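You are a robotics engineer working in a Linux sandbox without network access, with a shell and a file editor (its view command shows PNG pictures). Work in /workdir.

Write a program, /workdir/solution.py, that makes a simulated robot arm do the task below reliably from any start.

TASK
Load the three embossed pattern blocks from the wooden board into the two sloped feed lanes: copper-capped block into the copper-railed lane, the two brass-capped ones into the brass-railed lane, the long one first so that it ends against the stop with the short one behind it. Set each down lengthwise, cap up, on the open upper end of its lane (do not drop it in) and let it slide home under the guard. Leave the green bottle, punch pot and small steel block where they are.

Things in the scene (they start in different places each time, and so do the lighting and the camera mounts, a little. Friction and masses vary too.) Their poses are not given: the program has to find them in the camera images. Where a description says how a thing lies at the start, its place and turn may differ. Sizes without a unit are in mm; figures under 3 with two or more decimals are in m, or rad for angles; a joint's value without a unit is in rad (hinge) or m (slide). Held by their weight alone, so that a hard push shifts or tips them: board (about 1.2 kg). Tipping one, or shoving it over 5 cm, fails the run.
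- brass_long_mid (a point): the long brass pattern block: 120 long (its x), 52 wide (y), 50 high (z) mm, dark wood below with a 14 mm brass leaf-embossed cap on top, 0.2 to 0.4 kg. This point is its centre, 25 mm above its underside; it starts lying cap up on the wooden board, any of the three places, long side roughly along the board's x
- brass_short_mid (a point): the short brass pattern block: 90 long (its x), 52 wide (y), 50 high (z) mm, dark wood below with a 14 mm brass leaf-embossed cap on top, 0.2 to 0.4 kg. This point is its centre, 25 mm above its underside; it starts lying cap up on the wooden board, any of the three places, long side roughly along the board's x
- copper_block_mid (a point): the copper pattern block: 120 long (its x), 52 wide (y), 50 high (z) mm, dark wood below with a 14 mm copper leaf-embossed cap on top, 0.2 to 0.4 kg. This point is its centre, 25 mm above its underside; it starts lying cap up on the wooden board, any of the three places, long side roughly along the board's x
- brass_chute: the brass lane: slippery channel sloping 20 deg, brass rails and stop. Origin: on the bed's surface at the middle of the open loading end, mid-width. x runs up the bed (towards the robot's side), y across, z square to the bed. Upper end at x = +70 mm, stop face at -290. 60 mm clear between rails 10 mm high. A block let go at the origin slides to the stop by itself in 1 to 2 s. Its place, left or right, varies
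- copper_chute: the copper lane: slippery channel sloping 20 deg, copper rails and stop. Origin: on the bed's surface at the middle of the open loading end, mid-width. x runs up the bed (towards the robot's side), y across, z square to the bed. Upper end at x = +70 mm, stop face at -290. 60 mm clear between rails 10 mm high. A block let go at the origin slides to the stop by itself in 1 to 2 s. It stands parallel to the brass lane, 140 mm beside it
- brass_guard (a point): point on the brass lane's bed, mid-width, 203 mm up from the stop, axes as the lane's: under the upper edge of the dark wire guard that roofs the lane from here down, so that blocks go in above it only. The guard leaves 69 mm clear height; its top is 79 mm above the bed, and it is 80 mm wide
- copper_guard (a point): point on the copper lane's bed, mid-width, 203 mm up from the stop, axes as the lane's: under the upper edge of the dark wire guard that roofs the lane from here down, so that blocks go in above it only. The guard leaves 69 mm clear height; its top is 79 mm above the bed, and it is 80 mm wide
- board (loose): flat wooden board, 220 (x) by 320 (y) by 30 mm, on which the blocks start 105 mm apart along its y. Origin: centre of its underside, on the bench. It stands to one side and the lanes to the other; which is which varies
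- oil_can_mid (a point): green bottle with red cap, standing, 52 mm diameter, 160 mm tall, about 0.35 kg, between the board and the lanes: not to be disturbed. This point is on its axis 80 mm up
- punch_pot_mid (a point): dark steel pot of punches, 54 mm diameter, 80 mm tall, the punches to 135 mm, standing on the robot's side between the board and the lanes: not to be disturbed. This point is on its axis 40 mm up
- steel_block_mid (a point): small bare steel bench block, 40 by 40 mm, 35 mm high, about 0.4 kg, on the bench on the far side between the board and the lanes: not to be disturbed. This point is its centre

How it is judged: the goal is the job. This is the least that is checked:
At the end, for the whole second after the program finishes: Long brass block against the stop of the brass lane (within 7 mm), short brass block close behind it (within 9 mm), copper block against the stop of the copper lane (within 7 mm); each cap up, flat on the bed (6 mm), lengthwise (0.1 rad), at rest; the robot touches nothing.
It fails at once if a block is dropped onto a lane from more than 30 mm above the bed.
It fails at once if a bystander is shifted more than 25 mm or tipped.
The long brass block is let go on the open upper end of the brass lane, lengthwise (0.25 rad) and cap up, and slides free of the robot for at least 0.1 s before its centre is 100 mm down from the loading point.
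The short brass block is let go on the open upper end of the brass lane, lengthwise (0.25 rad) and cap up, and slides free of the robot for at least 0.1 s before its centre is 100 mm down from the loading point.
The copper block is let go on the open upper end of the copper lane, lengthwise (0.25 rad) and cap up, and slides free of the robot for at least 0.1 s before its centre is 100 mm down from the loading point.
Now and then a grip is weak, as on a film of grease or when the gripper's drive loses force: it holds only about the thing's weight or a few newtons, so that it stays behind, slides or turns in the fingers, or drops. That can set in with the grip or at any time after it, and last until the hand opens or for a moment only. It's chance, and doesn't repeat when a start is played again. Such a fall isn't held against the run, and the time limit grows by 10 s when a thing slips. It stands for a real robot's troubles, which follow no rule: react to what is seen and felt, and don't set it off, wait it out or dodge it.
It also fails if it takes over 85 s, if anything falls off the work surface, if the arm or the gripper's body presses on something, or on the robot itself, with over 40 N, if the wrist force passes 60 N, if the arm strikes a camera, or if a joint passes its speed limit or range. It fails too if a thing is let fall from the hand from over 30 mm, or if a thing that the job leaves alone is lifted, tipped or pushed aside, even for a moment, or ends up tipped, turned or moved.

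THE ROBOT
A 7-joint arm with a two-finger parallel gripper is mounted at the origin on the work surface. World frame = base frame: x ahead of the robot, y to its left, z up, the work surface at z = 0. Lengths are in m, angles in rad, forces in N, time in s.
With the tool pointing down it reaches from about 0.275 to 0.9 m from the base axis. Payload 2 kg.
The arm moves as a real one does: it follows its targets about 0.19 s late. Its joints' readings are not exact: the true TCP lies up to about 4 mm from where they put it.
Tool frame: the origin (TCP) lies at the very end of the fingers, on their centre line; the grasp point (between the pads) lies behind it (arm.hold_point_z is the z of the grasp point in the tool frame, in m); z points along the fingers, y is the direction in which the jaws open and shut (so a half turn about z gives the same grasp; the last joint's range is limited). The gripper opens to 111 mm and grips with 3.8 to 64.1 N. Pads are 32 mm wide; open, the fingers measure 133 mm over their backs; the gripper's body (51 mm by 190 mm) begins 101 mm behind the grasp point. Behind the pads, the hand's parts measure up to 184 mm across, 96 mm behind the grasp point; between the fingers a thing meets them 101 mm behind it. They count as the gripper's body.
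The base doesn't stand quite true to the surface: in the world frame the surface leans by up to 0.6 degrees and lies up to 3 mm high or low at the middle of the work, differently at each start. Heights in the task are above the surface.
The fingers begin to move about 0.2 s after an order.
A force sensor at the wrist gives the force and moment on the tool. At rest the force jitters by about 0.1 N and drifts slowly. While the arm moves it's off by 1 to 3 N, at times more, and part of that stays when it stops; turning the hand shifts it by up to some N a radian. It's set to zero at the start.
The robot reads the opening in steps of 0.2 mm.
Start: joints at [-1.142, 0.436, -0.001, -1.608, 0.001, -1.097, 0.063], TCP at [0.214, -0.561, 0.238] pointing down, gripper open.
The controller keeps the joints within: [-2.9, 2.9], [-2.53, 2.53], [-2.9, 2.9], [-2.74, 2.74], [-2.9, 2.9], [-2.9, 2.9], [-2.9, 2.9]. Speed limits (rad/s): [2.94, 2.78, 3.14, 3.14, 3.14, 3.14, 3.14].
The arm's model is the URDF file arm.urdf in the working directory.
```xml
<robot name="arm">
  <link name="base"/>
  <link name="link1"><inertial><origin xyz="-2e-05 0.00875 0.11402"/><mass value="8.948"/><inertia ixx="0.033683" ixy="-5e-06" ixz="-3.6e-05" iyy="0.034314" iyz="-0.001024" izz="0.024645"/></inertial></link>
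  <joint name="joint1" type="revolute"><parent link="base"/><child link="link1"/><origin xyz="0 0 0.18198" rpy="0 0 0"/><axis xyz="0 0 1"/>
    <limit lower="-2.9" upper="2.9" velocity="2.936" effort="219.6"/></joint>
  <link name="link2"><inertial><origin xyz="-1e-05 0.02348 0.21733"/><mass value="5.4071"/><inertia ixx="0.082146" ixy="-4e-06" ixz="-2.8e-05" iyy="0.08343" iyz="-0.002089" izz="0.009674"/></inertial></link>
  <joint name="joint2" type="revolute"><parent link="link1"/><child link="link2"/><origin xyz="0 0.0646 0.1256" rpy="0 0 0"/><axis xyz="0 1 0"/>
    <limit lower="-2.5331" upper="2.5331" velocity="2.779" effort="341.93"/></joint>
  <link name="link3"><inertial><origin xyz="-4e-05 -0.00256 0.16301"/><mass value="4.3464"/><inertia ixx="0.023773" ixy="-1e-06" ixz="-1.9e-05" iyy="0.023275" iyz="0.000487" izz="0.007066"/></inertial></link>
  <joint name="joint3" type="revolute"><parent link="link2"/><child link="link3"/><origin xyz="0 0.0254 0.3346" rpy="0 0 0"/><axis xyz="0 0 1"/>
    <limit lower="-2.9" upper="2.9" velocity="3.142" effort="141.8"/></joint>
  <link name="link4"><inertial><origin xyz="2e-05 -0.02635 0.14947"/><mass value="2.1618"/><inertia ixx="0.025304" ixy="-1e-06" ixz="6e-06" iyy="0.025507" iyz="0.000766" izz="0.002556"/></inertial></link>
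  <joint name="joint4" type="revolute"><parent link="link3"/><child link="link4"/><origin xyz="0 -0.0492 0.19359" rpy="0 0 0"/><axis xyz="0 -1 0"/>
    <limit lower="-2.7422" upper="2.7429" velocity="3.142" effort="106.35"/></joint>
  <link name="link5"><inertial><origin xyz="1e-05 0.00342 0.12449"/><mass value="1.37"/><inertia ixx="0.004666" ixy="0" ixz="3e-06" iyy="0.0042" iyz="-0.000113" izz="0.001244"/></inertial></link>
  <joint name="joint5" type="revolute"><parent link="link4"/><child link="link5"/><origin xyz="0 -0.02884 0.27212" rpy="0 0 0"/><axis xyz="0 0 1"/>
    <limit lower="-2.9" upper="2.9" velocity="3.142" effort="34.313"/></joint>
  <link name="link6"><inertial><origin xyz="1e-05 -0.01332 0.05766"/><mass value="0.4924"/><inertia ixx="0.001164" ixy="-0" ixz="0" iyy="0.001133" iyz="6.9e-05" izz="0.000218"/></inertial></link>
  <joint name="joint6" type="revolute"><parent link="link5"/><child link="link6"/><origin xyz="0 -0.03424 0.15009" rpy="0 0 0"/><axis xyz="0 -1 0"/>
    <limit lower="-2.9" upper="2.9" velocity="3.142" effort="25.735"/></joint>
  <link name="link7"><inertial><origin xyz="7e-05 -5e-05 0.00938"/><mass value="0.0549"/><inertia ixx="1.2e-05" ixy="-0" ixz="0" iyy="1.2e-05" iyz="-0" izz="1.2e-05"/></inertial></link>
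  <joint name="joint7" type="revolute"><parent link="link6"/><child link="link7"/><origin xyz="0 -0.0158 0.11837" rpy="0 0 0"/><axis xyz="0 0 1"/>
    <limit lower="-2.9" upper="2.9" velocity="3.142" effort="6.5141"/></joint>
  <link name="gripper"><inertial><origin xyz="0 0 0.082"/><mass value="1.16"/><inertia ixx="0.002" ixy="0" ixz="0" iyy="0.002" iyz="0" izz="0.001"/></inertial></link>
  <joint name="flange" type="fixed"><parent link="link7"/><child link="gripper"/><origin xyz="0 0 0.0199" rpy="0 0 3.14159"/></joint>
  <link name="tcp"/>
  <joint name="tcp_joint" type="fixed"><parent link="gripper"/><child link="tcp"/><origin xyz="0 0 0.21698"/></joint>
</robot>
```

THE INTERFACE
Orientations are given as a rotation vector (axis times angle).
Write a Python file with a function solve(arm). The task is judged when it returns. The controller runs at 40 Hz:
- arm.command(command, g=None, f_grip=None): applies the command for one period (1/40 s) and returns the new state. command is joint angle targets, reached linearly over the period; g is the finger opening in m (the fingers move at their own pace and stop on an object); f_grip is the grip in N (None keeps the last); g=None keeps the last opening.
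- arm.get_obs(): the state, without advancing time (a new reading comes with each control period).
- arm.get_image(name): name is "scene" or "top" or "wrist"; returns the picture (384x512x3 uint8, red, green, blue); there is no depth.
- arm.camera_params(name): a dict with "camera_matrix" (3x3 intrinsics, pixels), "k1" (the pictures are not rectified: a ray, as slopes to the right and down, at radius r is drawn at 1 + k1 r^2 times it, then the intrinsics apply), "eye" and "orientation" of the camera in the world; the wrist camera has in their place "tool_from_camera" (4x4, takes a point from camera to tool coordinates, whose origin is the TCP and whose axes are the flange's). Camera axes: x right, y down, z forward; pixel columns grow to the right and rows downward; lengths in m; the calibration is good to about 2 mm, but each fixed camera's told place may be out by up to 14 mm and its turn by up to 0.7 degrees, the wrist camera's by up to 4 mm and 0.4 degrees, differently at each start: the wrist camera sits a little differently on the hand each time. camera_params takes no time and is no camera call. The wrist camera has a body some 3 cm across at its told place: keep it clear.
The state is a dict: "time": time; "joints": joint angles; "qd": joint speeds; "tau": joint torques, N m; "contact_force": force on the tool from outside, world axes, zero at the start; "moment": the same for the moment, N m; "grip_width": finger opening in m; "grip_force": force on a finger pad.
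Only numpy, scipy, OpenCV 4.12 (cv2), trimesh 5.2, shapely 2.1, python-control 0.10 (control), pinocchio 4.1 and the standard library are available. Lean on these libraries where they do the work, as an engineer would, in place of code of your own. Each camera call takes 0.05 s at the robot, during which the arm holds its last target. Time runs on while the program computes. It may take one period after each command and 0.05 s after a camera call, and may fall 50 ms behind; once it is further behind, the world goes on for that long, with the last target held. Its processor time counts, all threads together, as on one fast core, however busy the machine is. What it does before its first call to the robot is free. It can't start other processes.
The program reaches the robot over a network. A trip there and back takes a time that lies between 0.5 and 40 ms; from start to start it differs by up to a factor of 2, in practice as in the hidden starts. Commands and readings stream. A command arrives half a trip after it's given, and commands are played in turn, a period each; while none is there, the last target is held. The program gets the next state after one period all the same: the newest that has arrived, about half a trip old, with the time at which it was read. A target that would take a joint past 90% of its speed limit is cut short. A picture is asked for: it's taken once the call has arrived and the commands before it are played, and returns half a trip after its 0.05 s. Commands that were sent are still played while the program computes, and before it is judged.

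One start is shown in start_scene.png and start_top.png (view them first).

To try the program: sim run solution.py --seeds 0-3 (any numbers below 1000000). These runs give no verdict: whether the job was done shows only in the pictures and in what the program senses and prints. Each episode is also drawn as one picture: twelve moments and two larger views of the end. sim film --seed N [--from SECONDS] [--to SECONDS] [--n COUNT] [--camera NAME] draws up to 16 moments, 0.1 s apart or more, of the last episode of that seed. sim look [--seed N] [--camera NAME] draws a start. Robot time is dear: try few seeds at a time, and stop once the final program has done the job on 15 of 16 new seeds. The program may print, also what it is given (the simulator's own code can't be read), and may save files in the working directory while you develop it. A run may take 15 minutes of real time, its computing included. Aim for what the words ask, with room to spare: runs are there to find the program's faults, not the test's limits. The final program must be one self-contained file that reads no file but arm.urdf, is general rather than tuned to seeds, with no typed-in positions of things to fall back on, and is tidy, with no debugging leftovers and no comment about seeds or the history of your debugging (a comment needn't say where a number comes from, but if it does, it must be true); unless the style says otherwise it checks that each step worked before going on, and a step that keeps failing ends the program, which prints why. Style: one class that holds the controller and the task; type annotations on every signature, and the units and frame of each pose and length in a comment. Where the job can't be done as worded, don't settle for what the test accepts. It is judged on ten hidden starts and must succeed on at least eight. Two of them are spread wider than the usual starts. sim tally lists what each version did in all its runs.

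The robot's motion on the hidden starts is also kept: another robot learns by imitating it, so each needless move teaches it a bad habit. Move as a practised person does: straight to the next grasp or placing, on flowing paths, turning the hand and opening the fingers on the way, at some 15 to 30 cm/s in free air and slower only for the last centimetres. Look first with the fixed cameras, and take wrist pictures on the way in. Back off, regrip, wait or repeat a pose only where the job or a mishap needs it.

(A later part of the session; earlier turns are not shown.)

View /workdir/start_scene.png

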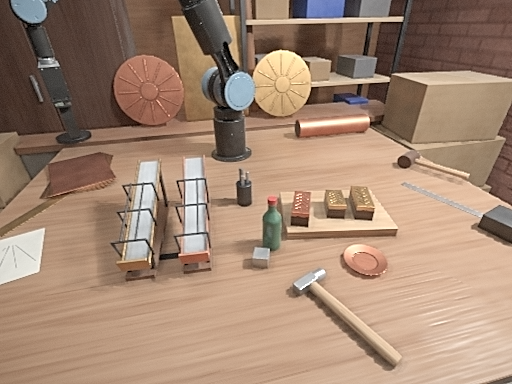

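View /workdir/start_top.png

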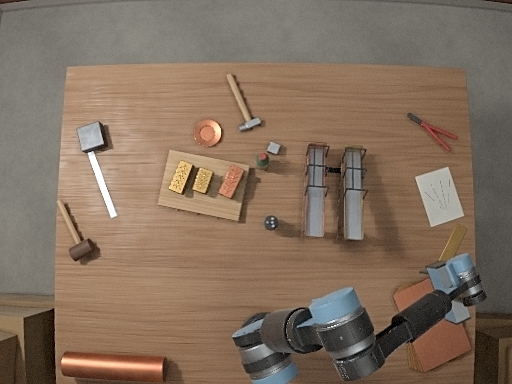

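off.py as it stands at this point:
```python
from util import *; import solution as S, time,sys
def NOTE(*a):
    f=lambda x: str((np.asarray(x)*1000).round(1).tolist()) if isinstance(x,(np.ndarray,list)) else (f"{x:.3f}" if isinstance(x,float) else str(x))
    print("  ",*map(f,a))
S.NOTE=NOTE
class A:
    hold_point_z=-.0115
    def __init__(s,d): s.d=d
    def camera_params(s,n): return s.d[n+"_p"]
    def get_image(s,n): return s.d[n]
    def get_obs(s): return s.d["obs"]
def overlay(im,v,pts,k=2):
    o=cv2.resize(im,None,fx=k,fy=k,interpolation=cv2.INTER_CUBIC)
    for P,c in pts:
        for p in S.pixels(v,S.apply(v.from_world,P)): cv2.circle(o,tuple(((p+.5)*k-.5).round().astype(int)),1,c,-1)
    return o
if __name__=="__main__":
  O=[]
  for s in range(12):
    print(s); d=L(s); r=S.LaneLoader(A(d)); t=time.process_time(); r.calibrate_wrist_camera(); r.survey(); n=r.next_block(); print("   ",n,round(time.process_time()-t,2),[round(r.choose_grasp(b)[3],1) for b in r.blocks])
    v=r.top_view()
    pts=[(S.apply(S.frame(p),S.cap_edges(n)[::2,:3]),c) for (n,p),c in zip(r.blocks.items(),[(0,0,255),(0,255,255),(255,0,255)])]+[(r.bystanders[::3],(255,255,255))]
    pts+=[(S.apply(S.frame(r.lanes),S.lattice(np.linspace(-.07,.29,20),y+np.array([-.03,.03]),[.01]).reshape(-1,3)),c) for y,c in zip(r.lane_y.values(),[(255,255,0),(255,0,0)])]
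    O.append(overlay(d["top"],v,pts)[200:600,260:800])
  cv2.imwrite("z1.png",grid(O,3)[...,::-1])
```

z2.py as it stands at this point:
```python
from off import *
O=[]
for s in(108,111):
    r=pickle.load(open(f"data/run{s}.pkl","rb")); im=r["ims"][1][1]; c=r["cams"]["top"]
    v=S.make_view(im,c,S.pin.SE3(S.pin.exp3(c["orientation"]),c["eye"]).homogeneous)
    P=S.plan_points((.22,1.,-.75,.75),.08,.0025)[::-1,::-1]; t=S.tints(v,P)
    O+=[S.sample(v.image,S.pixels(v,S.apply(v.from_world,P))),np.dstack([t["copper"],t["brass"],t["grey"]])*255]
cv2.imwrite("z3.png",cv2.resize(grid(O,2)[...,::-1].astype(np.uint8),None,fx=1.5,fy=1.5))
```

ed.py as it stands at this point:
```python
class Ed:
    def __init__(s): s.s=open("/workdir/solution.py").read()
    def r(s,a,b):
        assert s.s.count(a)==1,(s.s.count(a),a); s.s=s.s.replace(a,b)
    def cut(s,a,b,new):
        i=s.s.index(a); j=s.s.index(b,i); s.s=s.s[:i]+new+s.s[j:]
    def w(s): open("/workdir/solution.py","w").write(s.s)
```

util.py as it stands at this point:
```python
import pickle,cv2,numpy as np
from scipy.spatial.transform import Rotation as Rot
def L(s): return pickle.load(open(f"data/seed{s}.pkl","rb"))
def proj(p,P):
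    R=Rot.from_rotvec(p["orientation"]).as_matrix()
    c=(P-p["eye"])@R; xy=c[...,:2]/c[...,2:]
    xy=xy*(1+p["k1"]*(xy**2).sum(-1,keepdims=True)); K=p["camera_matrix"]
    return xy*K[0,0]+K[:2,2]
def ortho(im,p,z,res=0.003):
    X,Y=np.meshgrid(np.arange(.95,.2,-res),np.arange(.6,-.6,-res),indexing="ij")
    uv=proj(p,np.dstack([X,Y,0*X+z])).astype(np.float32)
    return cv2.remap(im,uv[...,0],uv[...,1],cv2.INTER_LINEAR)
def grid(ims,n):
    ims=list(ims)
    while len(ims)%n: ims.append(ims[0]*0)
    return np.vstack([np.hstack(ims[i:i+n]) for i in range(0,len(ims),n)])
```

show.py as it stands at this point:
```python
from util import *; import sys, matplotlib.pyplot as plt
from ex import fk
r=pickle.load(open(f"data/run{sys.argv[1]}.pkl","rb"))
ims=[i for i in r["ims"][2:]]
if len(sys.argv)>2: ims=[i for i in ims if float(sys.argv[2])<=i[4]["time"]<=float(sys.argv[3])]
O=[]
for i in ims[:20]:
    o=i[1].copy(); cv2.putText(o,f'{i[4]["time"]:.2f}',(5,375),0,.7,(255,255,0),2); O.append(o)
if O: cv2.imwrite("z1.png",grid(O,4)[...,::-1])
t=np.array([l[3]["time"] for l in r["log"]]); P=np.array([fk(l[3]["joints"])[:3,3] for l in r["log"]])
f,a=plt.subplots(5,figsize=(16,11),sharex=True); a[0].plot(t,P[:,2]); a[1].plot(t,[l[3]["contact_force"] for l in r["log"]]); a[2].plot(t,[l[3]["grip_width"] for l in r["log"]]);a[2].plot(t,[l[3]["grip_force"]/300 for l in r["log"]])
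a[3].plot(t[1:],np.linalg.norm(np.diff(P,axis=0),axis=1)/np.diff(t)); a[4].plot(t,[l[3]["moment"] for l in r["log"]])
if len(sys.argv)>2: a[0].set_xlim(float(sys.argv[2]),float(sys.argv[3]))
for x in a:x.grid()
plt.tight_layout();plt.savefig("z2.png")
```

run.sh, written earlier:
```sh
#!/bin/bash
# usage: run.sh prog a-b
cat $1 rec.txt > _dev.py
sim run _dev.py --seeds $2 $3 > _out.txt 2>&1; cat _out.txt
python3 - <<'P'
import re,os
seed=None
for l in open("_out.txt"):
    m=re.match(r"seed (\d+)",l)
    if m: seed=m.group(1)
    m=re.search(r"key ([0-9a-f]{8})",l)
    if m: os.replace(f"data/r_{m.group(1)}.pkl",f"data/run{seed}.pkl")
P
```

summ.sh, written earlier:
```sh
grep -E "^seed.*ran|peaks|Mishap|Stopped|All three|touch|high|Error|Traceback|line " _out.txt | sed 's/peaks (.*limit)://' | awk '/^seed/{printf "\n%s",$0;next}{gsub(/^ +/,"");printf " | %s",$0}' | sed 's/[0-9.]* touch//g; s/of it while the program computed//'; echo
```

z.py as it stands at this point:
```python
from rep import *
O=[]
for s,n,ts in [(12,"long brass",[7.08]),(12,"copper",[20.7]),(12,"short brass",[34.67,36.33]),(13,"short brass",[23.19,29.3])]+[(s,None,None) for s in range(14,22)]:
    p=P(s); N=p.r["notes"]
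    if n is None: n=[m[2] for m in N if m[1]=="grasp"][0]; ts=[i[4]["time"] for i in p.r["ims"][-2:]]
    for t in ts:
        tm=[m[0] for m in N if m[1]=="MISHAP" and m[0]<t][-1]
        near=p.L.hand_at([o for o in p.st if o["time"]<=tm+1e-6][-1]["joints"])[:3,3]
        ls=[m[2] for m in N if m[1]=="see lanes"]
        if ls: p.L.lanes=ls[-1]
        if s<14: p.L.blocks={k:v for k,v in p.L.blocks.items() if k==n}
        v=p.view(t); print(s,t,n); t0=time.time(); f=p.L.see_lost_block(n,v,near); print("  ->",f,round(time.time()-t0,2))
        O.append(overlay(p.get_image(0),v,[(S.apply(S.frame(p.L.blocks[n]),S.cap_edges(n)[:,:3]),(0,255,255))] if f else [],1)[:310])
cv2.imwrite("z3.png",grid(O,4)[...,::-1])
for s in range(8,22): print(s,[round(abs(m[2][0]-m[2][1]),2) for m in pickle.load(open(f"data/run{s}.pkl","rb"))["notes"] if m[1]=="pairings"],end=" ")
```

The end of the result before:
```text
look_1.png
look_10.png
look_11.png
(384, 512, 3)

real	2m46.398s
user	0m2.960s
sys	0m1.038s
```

```bash
cd /workdir; ls -t pics/look* | head -70 | tr '\n' ' '; cat > z2.py <<'E'
from off import *
import glob,os
D=[L(s) for s in range(12)]; d=dict(D[0]); d["top_p"]=dict(d["top_p"],eye=np.mean([x["top_p"]["eye"] for x in D],0),orientation=np.mean([x["top_p"]["orientation"] for x in D],0))
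fs=sorted(glob.glob("pics/look_*"),key=os.path.getmtime)[-60:]; O=[]; T=[]
for i,f in enumerate(fs):
    d["top"]=cv2.imread(f)[...,::-1].copy(); r=S.LaneLoader(A(d)); N=[]; S.NOTE=lambda *a:N.append(a)
    try: r.survey()
    except RuntimeError as x: print(i,x); continue
    T.append([N[0][2],N[0][3],abs(N[0][4][0]-N[0][4][1]),abs(N[1][1][0]-N[1][1][1]),N[2][2],N[3][2],N[4][2],max(r.choose_grasp(b)[3] for b in r.blocks)])
    v=r.top_view()
    pts=[(S.apply(S.frame(p),S.cap_edges(n)[::3,:3]),c) for (n,p),c in zip(r.blocks.items(),[(0,0,255),(0,255,255),(255,0,255)])]+[(r.bystanders[::5],(255,255,255))]
    pts+=[(S.apply(S.frame(r.lanes),S.lattice(np.linspace(-.07,.29,12),y+np.array([-.03,.03]),[.01]).reshape(-1,3)),c) for y,c in zip(r.lane_y.values(),[(255,255,0),(255,0,0)])]
    O.append(cv2.resize(overlay(d["top"],v,pts)[200:580,220:840],None,fx=.65,fy=.65,interpolation=cv2.INTER_AREA))
print(np.sort(T,0)[[0,1,2,30,-3,-2,-1]].round(2))
cv2.imwrite("z3.png",grid(O[:30],5)[...,::-1]);cv2.imwrite("z4.png",grid(O[30:],5)[...,::-1])
E
python3 z2.py
```

View /workdir/z3.png

View /workdir/z4.png

```text
pics/look_61.png pics/look_60.png pics/look_59.png pics/look_58.png pics/look_57.png pics/look_56.png pics/look_55.png pics/look_54.png pics/look_53.png pics/look_52.png pics/look_51.png pics/look_50.png pics/look_49.png pics/look_48.png pics/look_47.png pics/look_46.png pics/look_45.png pics/look_44.png pics/look_43.png pics/look_42.png pics/look_41.png pics/look_40.png pics/look_39.png pics/look_38.png pics/look_37.png pics/look_36.png pics/look_35.png pics/look_34.png pics/look_33.png pics/look_32.png pics/look_31.png pics/look_30.png pics/look_29.png pics/look_28.png pics/look_27.png pics/look_26.png pics/look_25.png pics/look_24.png pics/look_23.png pics/look_22.png pics/look_21.png pics/look_20.png pics/look_19.png pics/look_18.png pics/look_17.png pics/look_16.png pics/look_15.png pics/look_14.png pics/look_13.png pics/look_12.png pics/look_11.png pics/look_10.png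 pics/look_9.png pics/look_8.png pics/look_7.png pics/look_6.png pics/look_5.png pics/look_4.png pics/look_3.png pics/look_2.png pics/look_1.png [[0.59 0.51 0.12 0.07 0.46 0.41 0.39 0.  ]
 [0.59 0.52 0.14 0.07 0.46 0.43 0.43 0.  ]
 [0.64 0.56 0.15 0.08 0.46 0.45 0.45 0.  ]
 [0.72 0.68 0.21 0.17 0.58 0.56 0.65 0.  ]
 [0.79 0.81 0.25 0.22 0.7  0.67 0.77 2.25]
 [0.79 0.82 0.28 0.24 0.72 0.68 0.77 3.6 ]
 [0.8  0.82 0.28 0.25 0.73 0.68 0.8  4.6 ]]
```

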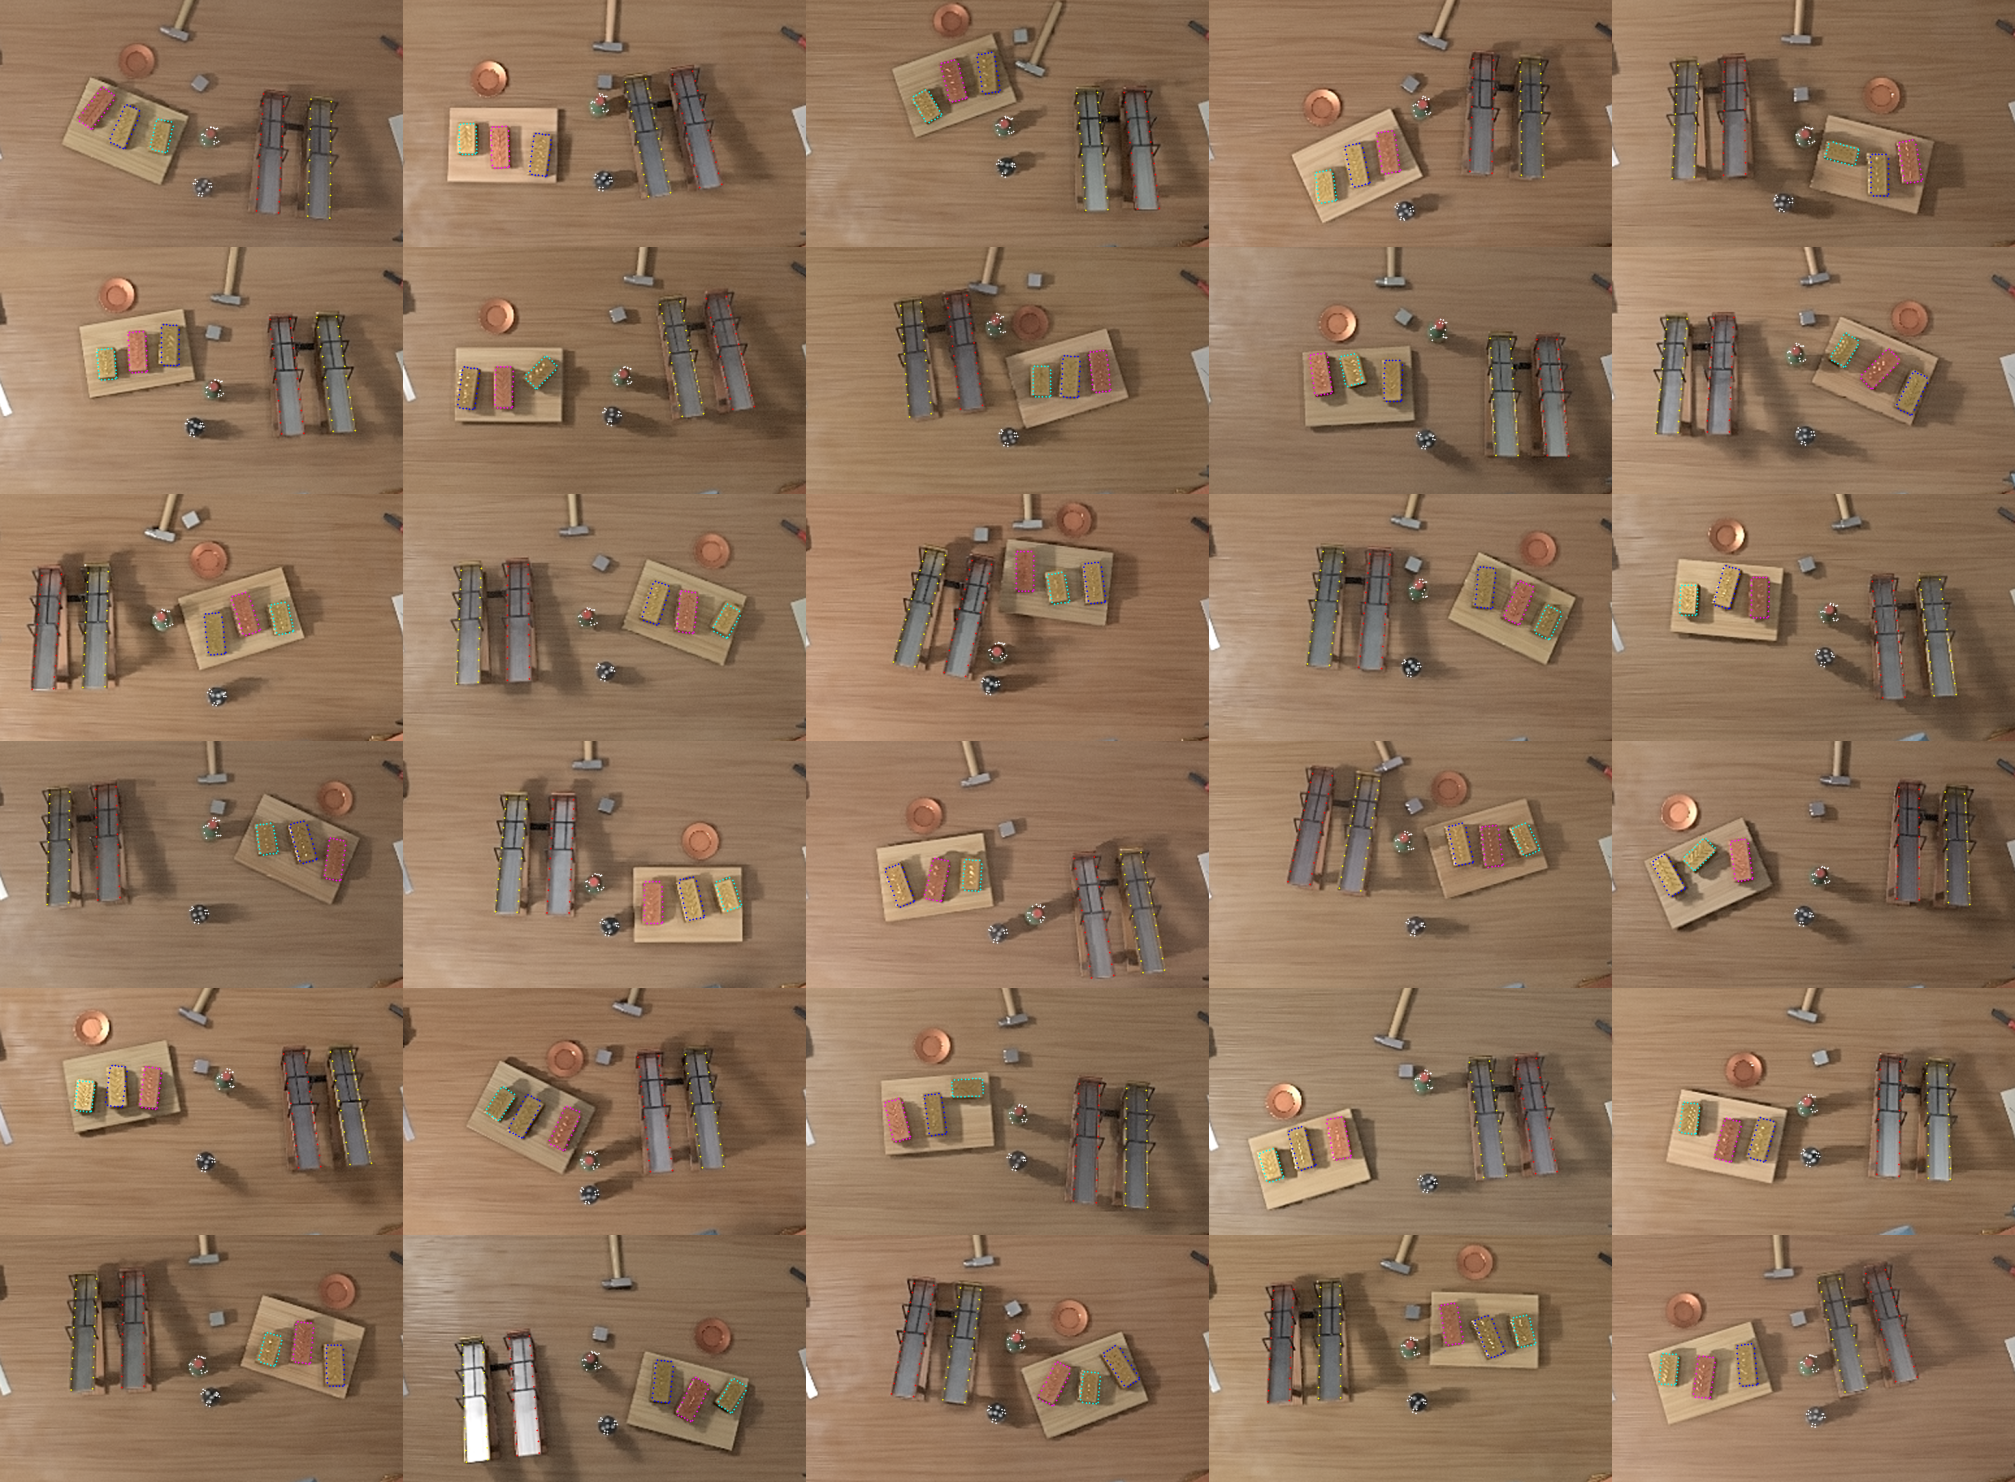

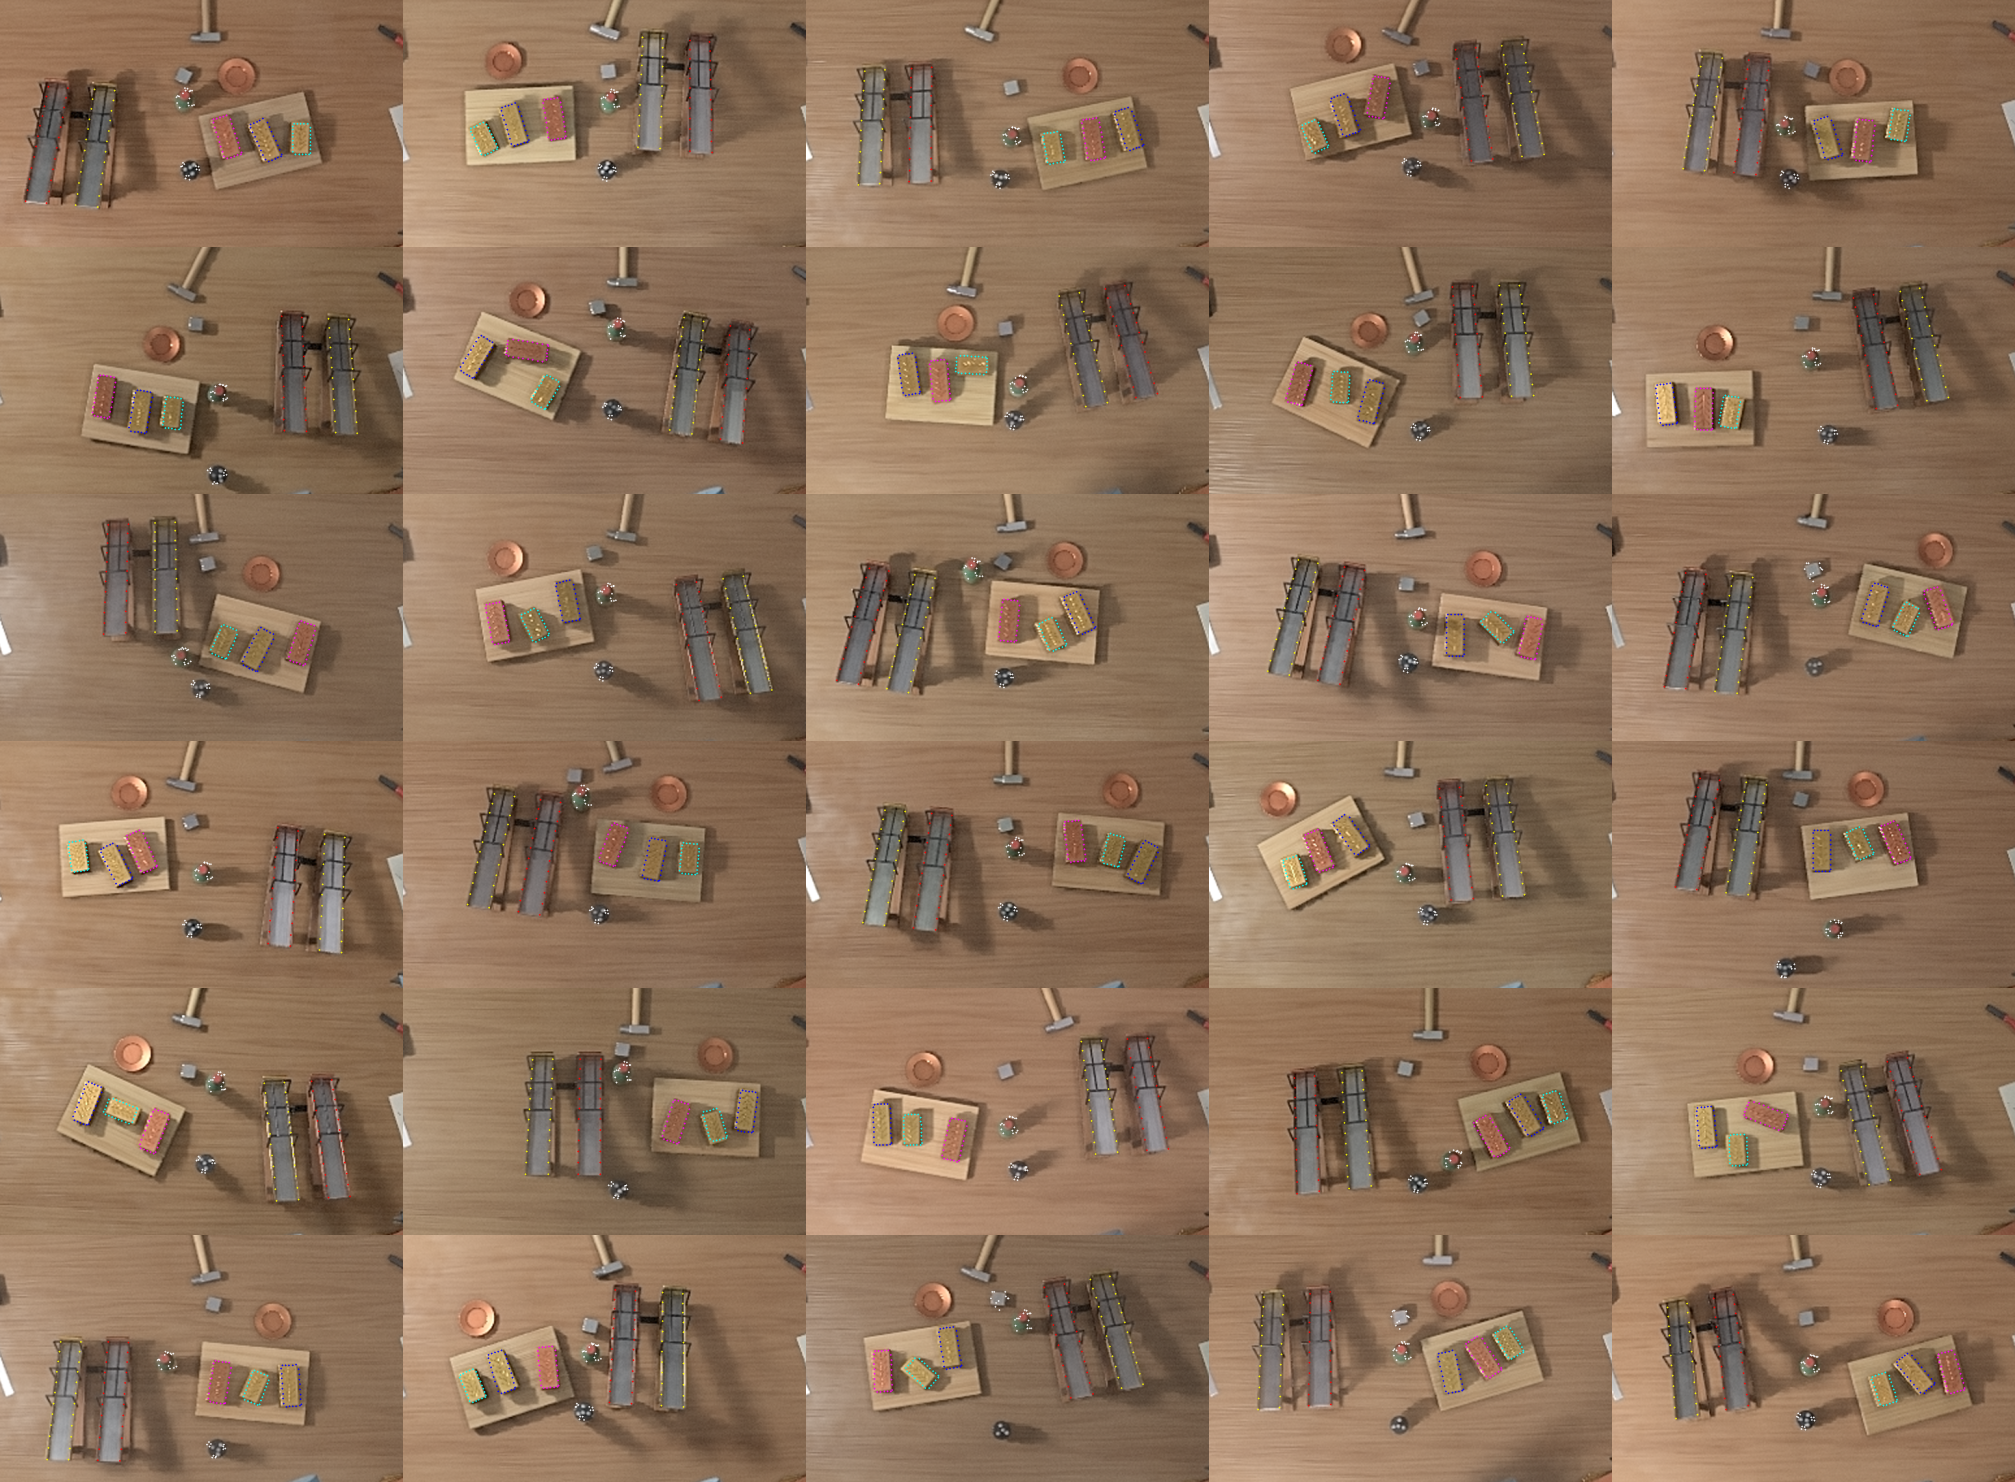

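```bash
cd /workdir; python3 - <<'E'
from ed import *; e=Ed()
e.r("around(spots[0], 0.25)","around(spots[0], 0.3)")
e.r("np.mean(spots, axis=0), 0.22, yaws","np.mean(spots, axis=0), 0.24, yaws")
e.r('''        pot = match_rectangles(view, "dark steel", area, POT_HEIGHT, 0.004, (0.05, 0.05), (0.0,))[0][:3] * [1, 1, 0]
''','''        robot_side = (area[0], self.lanes[0] + GUARD_START, *area[2:])
        pot = match_rectangles(view, "dark steel", robot_side, POT_HEIGHT, 0.004, (0.05, 0.05), (0.0,))[0][:3]
        pot[2] = 0.0
''')
e.r('''            close = rebased(view, view.hand)
''','''            self.grip = HARD_GRIP
            close = rebased(view, view.hand)
''')
e.r('''    def carry(self) -> None:
        """Lift the held block and bring it down to just above its lane, looking on the way in."""''','''    def carry(self) -> float:
        """Lift the held block and bring it down towards its lane, looking on the way in.

        Returns the clock time from which the hand is to creep the rest of the way.
        """''')
e.r("        self.set_off = low + 0.28\n","        return low + 0.28\n")
e.r('''    def load(self) -> None:
        """Set the held block on the bed between the rails, and let it go."""''','''    def load(self, start: float) -> None:
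        """Set the held block on the bed between the rails, creeping from a clock time, and let it go."""''')
e.r("self.loading_point(name), self.set_off)","self.loading_point(name), start)")
e.r('''                    self.carry()
                    self.load()
''','''                    self.load(self.carry())
''')
e.w()
E
t(){ ./run.sh solution.py $1-$1 "$2" >/dev/null; bash summ.sh; cp _out.txt out$1.txt; }
t 14 "{0:(1.05,.3,.055),2:(.05,3,0,6.)}"; t 17 "{0:(1.55,.3,.055),2:(0,.5,.055)}"; t 18 "{0:(1.7,.3,.055),2:(.3,.075,.055)}"; t 108 "{1:(2.5,.3,.055)}"; t 111 "{0:(1.3,.075,.055),1:(1.0,.05,.055),2:(.8,.1,.054)}"
```

```text

seed 14: ran (43.26 s, 0.06 s ) | {'wrist_N': 23.62, 'joint_speed': 0.23} | Mishap with the long brass block: it slipped out of the hand |  -0.0028 | Mishap with the copper block: the grip is weak |  -0.0003 |  0.0002 | All three blocks are home.

seed 17: ran (43.71 s) | {'wrist_N': 13.95, 'joint_speed': 0.47} | Mishap with the long brass block: it slipped out of the hand |  -0.0001 | Mishap with the long brass block: it slipped out of the hand |  -0.0029 |  0.0010 | All three blocks are home.

seed 18: ran (14.51 s, 0.05 s ) | {'wrist_N': 9.67, 'joint_speed': 0.32} | Mishap with the copper block: it turned in the hand | Stopped: the copper block does not lie cap up where it can be taken

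seed 108: ran (18.12 s) | {'wrist_N': 28.04, 'joint_speed': 0.3} | Mishap with the copper block: the grip is weak | Mishap with the copper block: it turned in the hand | Stopped: the copper block does not lie cap up where it can be taken

seed 111: ran (9.11 s, 0.16 s ) | {'wrist_N': 11.82, 'joint_speed': 0.19} | Mishap with the long brass block: it slipped out of the hand | Stopped: the long brass block does not lie cap up where it can be taken
```

```bash
cd /workdir; for s in 18 108 111; do grep -vE "^    0\.|peaks|printed|drawn| see [lsc][oh]" out$s.txt | cut -c1-130; done; cat > z.py <<'E'
from util import *
O=[]
for s in (18,108,111):
    r=pickle.load(open(f"data/run{s}.pkl","rb"))
    for i in r["ims"][-4:]:
        o=i[1][:320].copy(); cv2.putText(o,f'{s} {i[4]["time"]:.2f}',(5,315),0,.6,(255,255,0),2); O.append(o)
cv2.imwrite("z3.png",grid(O,4)[...,::-1])
E
python3 z.py; python3 show.py 108
```

View /workdir/z3.png

View /workdir/z2.png

```text
seed 18: ran (14.51 s, 0.05 s of it while the program computed)
    3.27 grasp copper [0.0, 0.0, 7.0, 0.0, -0.0, 0.0] 0.0800 0.0000
    4.88 gripped 0.0518 32.4291
    5.68 relief 0.9622
    7.24 relief 0.0570
    7.24 load [-3.0, 0.2, 21.3, 0.2, 30.7, -0.0] 0.2174 [-3.0, 0.2, 14.3, 0.2, 30.7, -0.0]
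    Mishap with the copper block: it turned in the hand
    7.24 MISHAP
    8.91 home copper 0.0570 0.0051 0.0000
    9.22 home copper 0.0570 0.0004 0.0000
    9.53 home copper -0.0590 0.0000 0.0000
    9.85 home copper -0.0590 0.0000 0.0000
    10.17 home copper -0.0590 0.0000 0.0000
    10.47 home copper -0.0590 0.0000 0.0000
    10.79 home copper -0.0590 0.0000 0.0000
    11.11 home copper -0.0590 0.0000 0.0000
    11.42 home copper -0.0590 0.0000 0.0000
    11.73 home copper -0.0590 0.0000 0.0000
    11.95 fit [565.8, -59.0, -47.9, -508.5, -0.1, -0.4] 0.1510 0.6184
    11.95 fit [594.2, -95.7, 24.7, -405.5, -0.1, -0.4] 0.1770 0.4211
    11.95 fit [587.9, -167.0, 161.6, -419.7, 265.5, -80.0] 0.1733 0.5246
    11.95 fit [576.6, -101.3, 36.1, -491.1, 46.0, -389.6] 0.1510 0.7385
    13.16 fit [586.2, -144.3, 1.0, -429.4, 0.0, -0.1] 0.1635 0.7424
    13.16 fit [591.0, -145.4, 25.0, -439.9, 0.0, 0.0] 0.1675 0.5077
    13.16 fit [608.6, -179.4, 161.3, 1431.8, 100.3, 549.6] 0.1160 0.3968
    13.16 fit [580.2, -151.8, 26.2, -389.9, 355.8, -492.8] 0.1635 0.7258
    Stopped: the copper block does not lie cap up where it can be taken
    key 3d66eeff
1 run
seed 108: ran (18.12 s)
    1.66 grasp copper [0.0, 0.0, 7.0, 0.0, -0.0, 0.0] 0.0800 0.0000
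    3.27 gripped 0.0520 29.8876
    Mishap with the copper block: the grip is weak
    3.57 MISHAP
    6.25 fit [509.9, -329.3, 56.2, -417.5, -0.2, -0.2] 0.8165 0.9342
    6.25 fit [509.8, -329.4, 55.7, -415.6, 0.3, -0.2] 0.8386 0.9211
    6.25 fit [646.0, -330.9, 123.1, 1054.8, 161.3, 310.9] 0.4003 0.0000
    6.25 grasp copper [509.8, -329.4, 48.7, -415.6, 0.3, -0.2] [0.0, 0.0, 7.0, 0.0, -0.0, 0.0] 0.0800 0.0000
    7.70 gripped 0.0520 29.8475
    8.51 relief 0.9737
    10.90 relief -0.0157
    10.90 load [-0.0, 0.0, 7.0, 0.0, 0.0, 0.0] 0.0000 [0.0, 0.0, 0.0, 0.0, 0.0, 0.0]
    Mishap with the copper block: it turned in the hand
    10.90 MISHAP
    12.54 home copper 0.0130 0.1141 0.0037
    12.86 home copper 0.0150 0.1227 0.0127
    13.18 home copper 0.0110 0.0739 0.0047
    13.48 home copper 0.0110 0.0759 0.0062
    13.80 home copper 0.0110 0.0737 0.0069
    14.12 home copper 0.0150 0.0784 0.0068
    14.43 home copper 0.0090 0.0781 0.0057
    14.75 home copper 0.0150 0.0806 0.0062
    15.07 home copper 0.0110 0.0741 0.0065
    15.38 home copper 0.0130 0.0774 0.0044
    15.59 fit [735.6, 221.0, 40.0, 104.7, -0.0, 0.0] 0.0932 0.0000
    15.59 fit [740.6, 216.0, 25.0, 104.7, -0.0, 0.0] 0.0904 0.0000
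    15.59 fit [712.3, 248.0, 110.1, -89.8, 348.8, -12.7] 0.0715 0.0000
    15.59 fit [735.6, 221.0, 40.0, 104.7, -0.0, 0.0] 0.0932 0.0000
    16.81 fit [651.6, 260.8, 32.1, -50.3, 0.0, 0.0] 0.0748 0.4590
    16.81 fit [645.6, 261.0, 25.0, 384.0, -0.0, 0.0] 0.0704 0.0000
    16.81 fit [569.8, 44.2, 165.5, -1541.0, 226.2, -111.2] 0.1048 0.3421
    16.81 fit [649.8, 260.1, 35.6, -54.9, 105.5, 2.9] 0.0748 0.4754
    Stopped: the copper block does not lie cap up where it can be taken
    key c2e988e9
1 run
seed 111: ran (9.11 s, 0.16 s of it while the program computed)
    1.74 grasp long brass [0.0, 0.0, 7.0, 0.0, -0.0, 0.0] 0.0800 0.0000
    3.35 gripped 0.0518 33.0252
    4.15 relief 0.9809
    Mishap with the long brass block: it slipped out of the hand
    5.12 MISHAP
    6.49 fit [486.6, 45.0, 36.4, 1368.1, 0.1, -0.0] 0.3245 0.3158
    6.49 fit [482.4, 46.3, 25.1, 1346.3, 0.0, 0.1] 0.2866 0.3947
    6.55 fit [510.8, 39.0, 126.2, 1448.2, 167.4, 408.7] 0.3485 0.4605
    6.55 fit [490.4, 31.2, 56.4, 1438.4, 355.2, -78.3] 0.3245 0.4474
    7.76 fit [503.0, 41.6, 47.8, -1186.3, -0.1, -0.0] 0.2208 0.2237
    7.76 fit [490.0, 44.5, 54.9, 1286.4, -0.1, -0.1] 0.2404 0.4079
    7.81 fit [508.4, 32.9, 136.2, -1589.3, -124.2, -421.0] 0.2606 0.3947
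    7.81 fit [498.7, 35.9, 43.1, -1169.8, -108.3, -234.5] 0.2208 0.2237
    Stopped: the long brass block does not lie cap up where it can be taken
    key 2163b257
1 run
```

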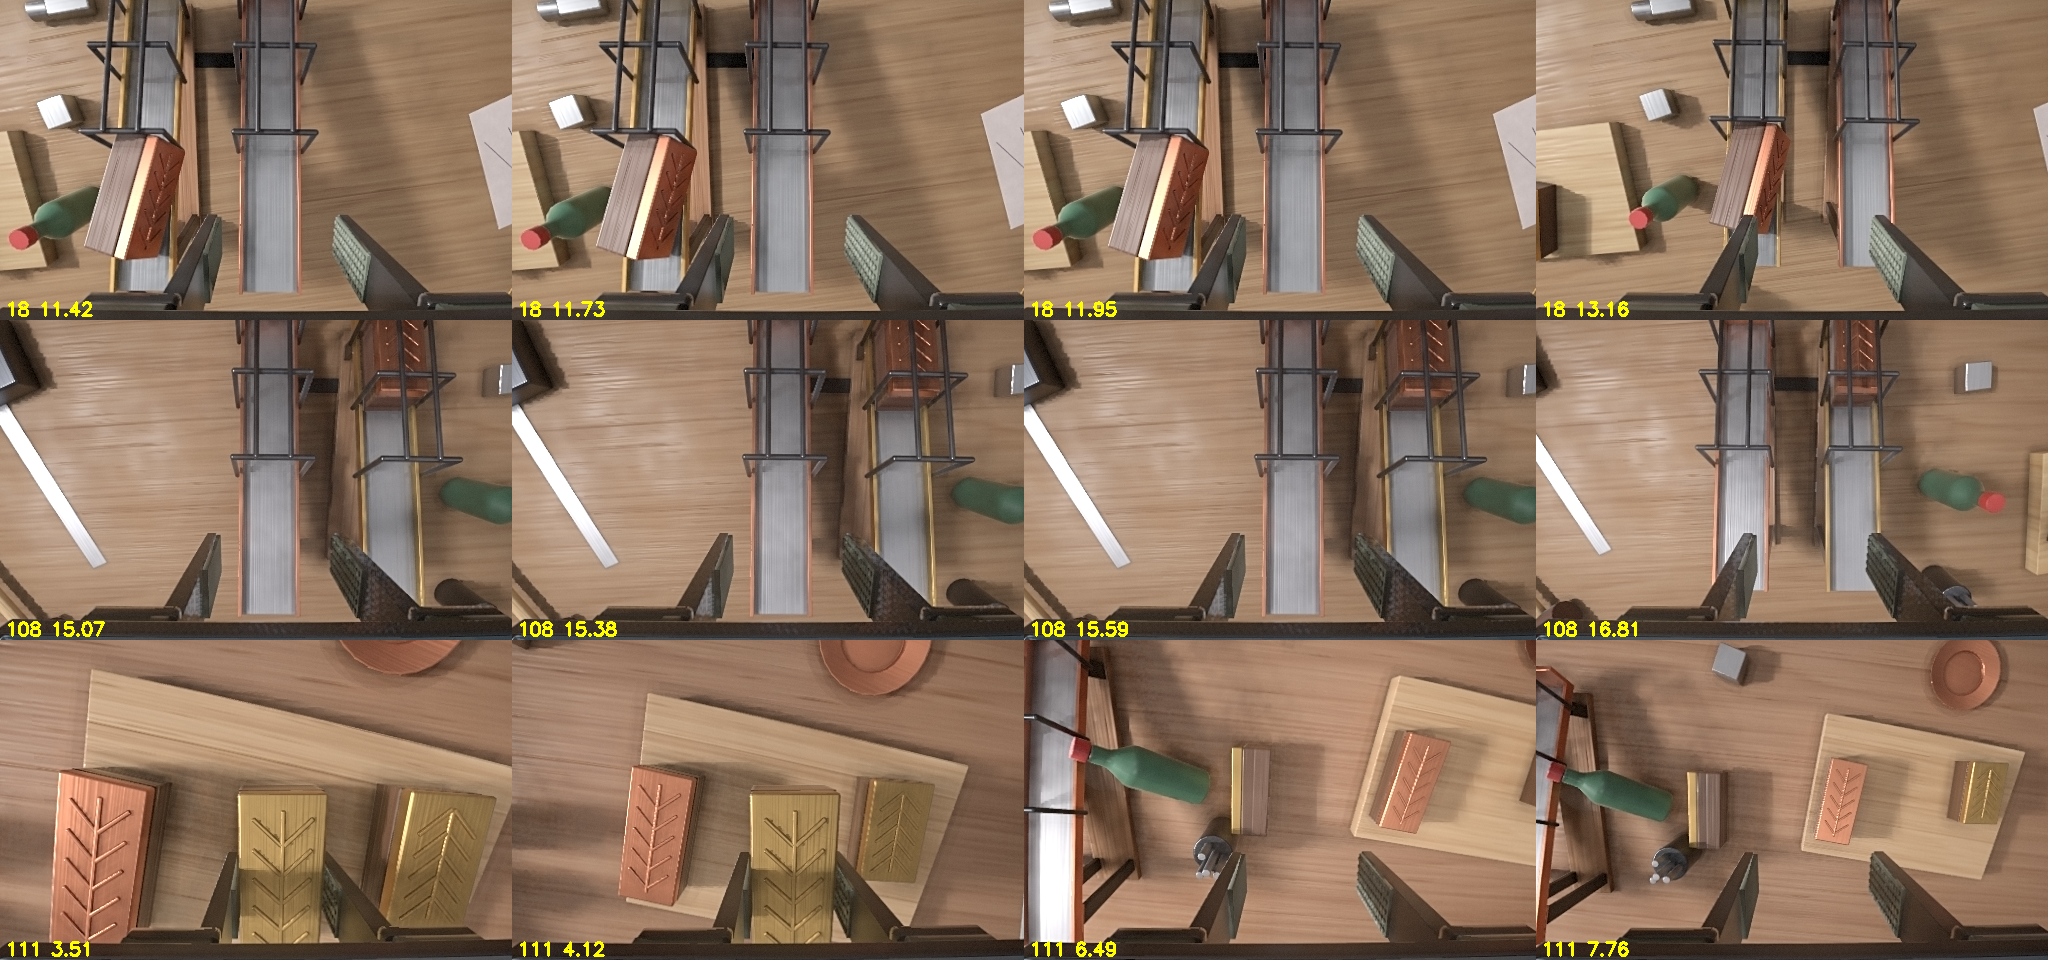

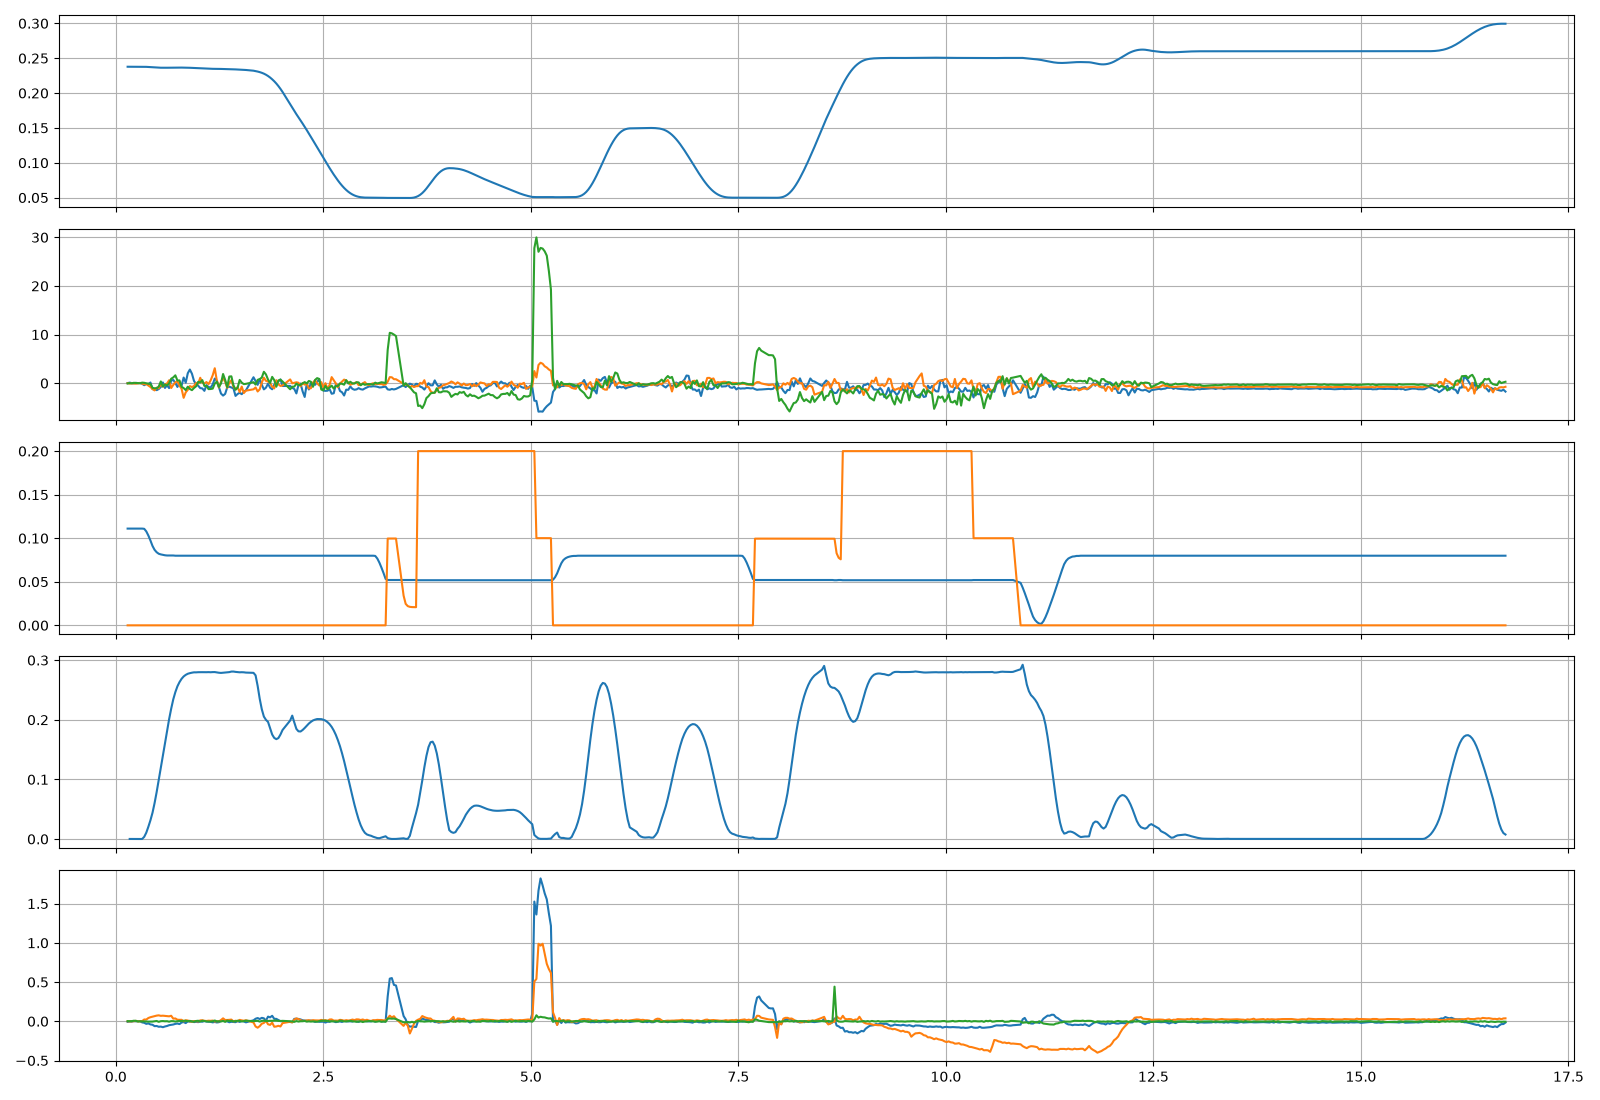

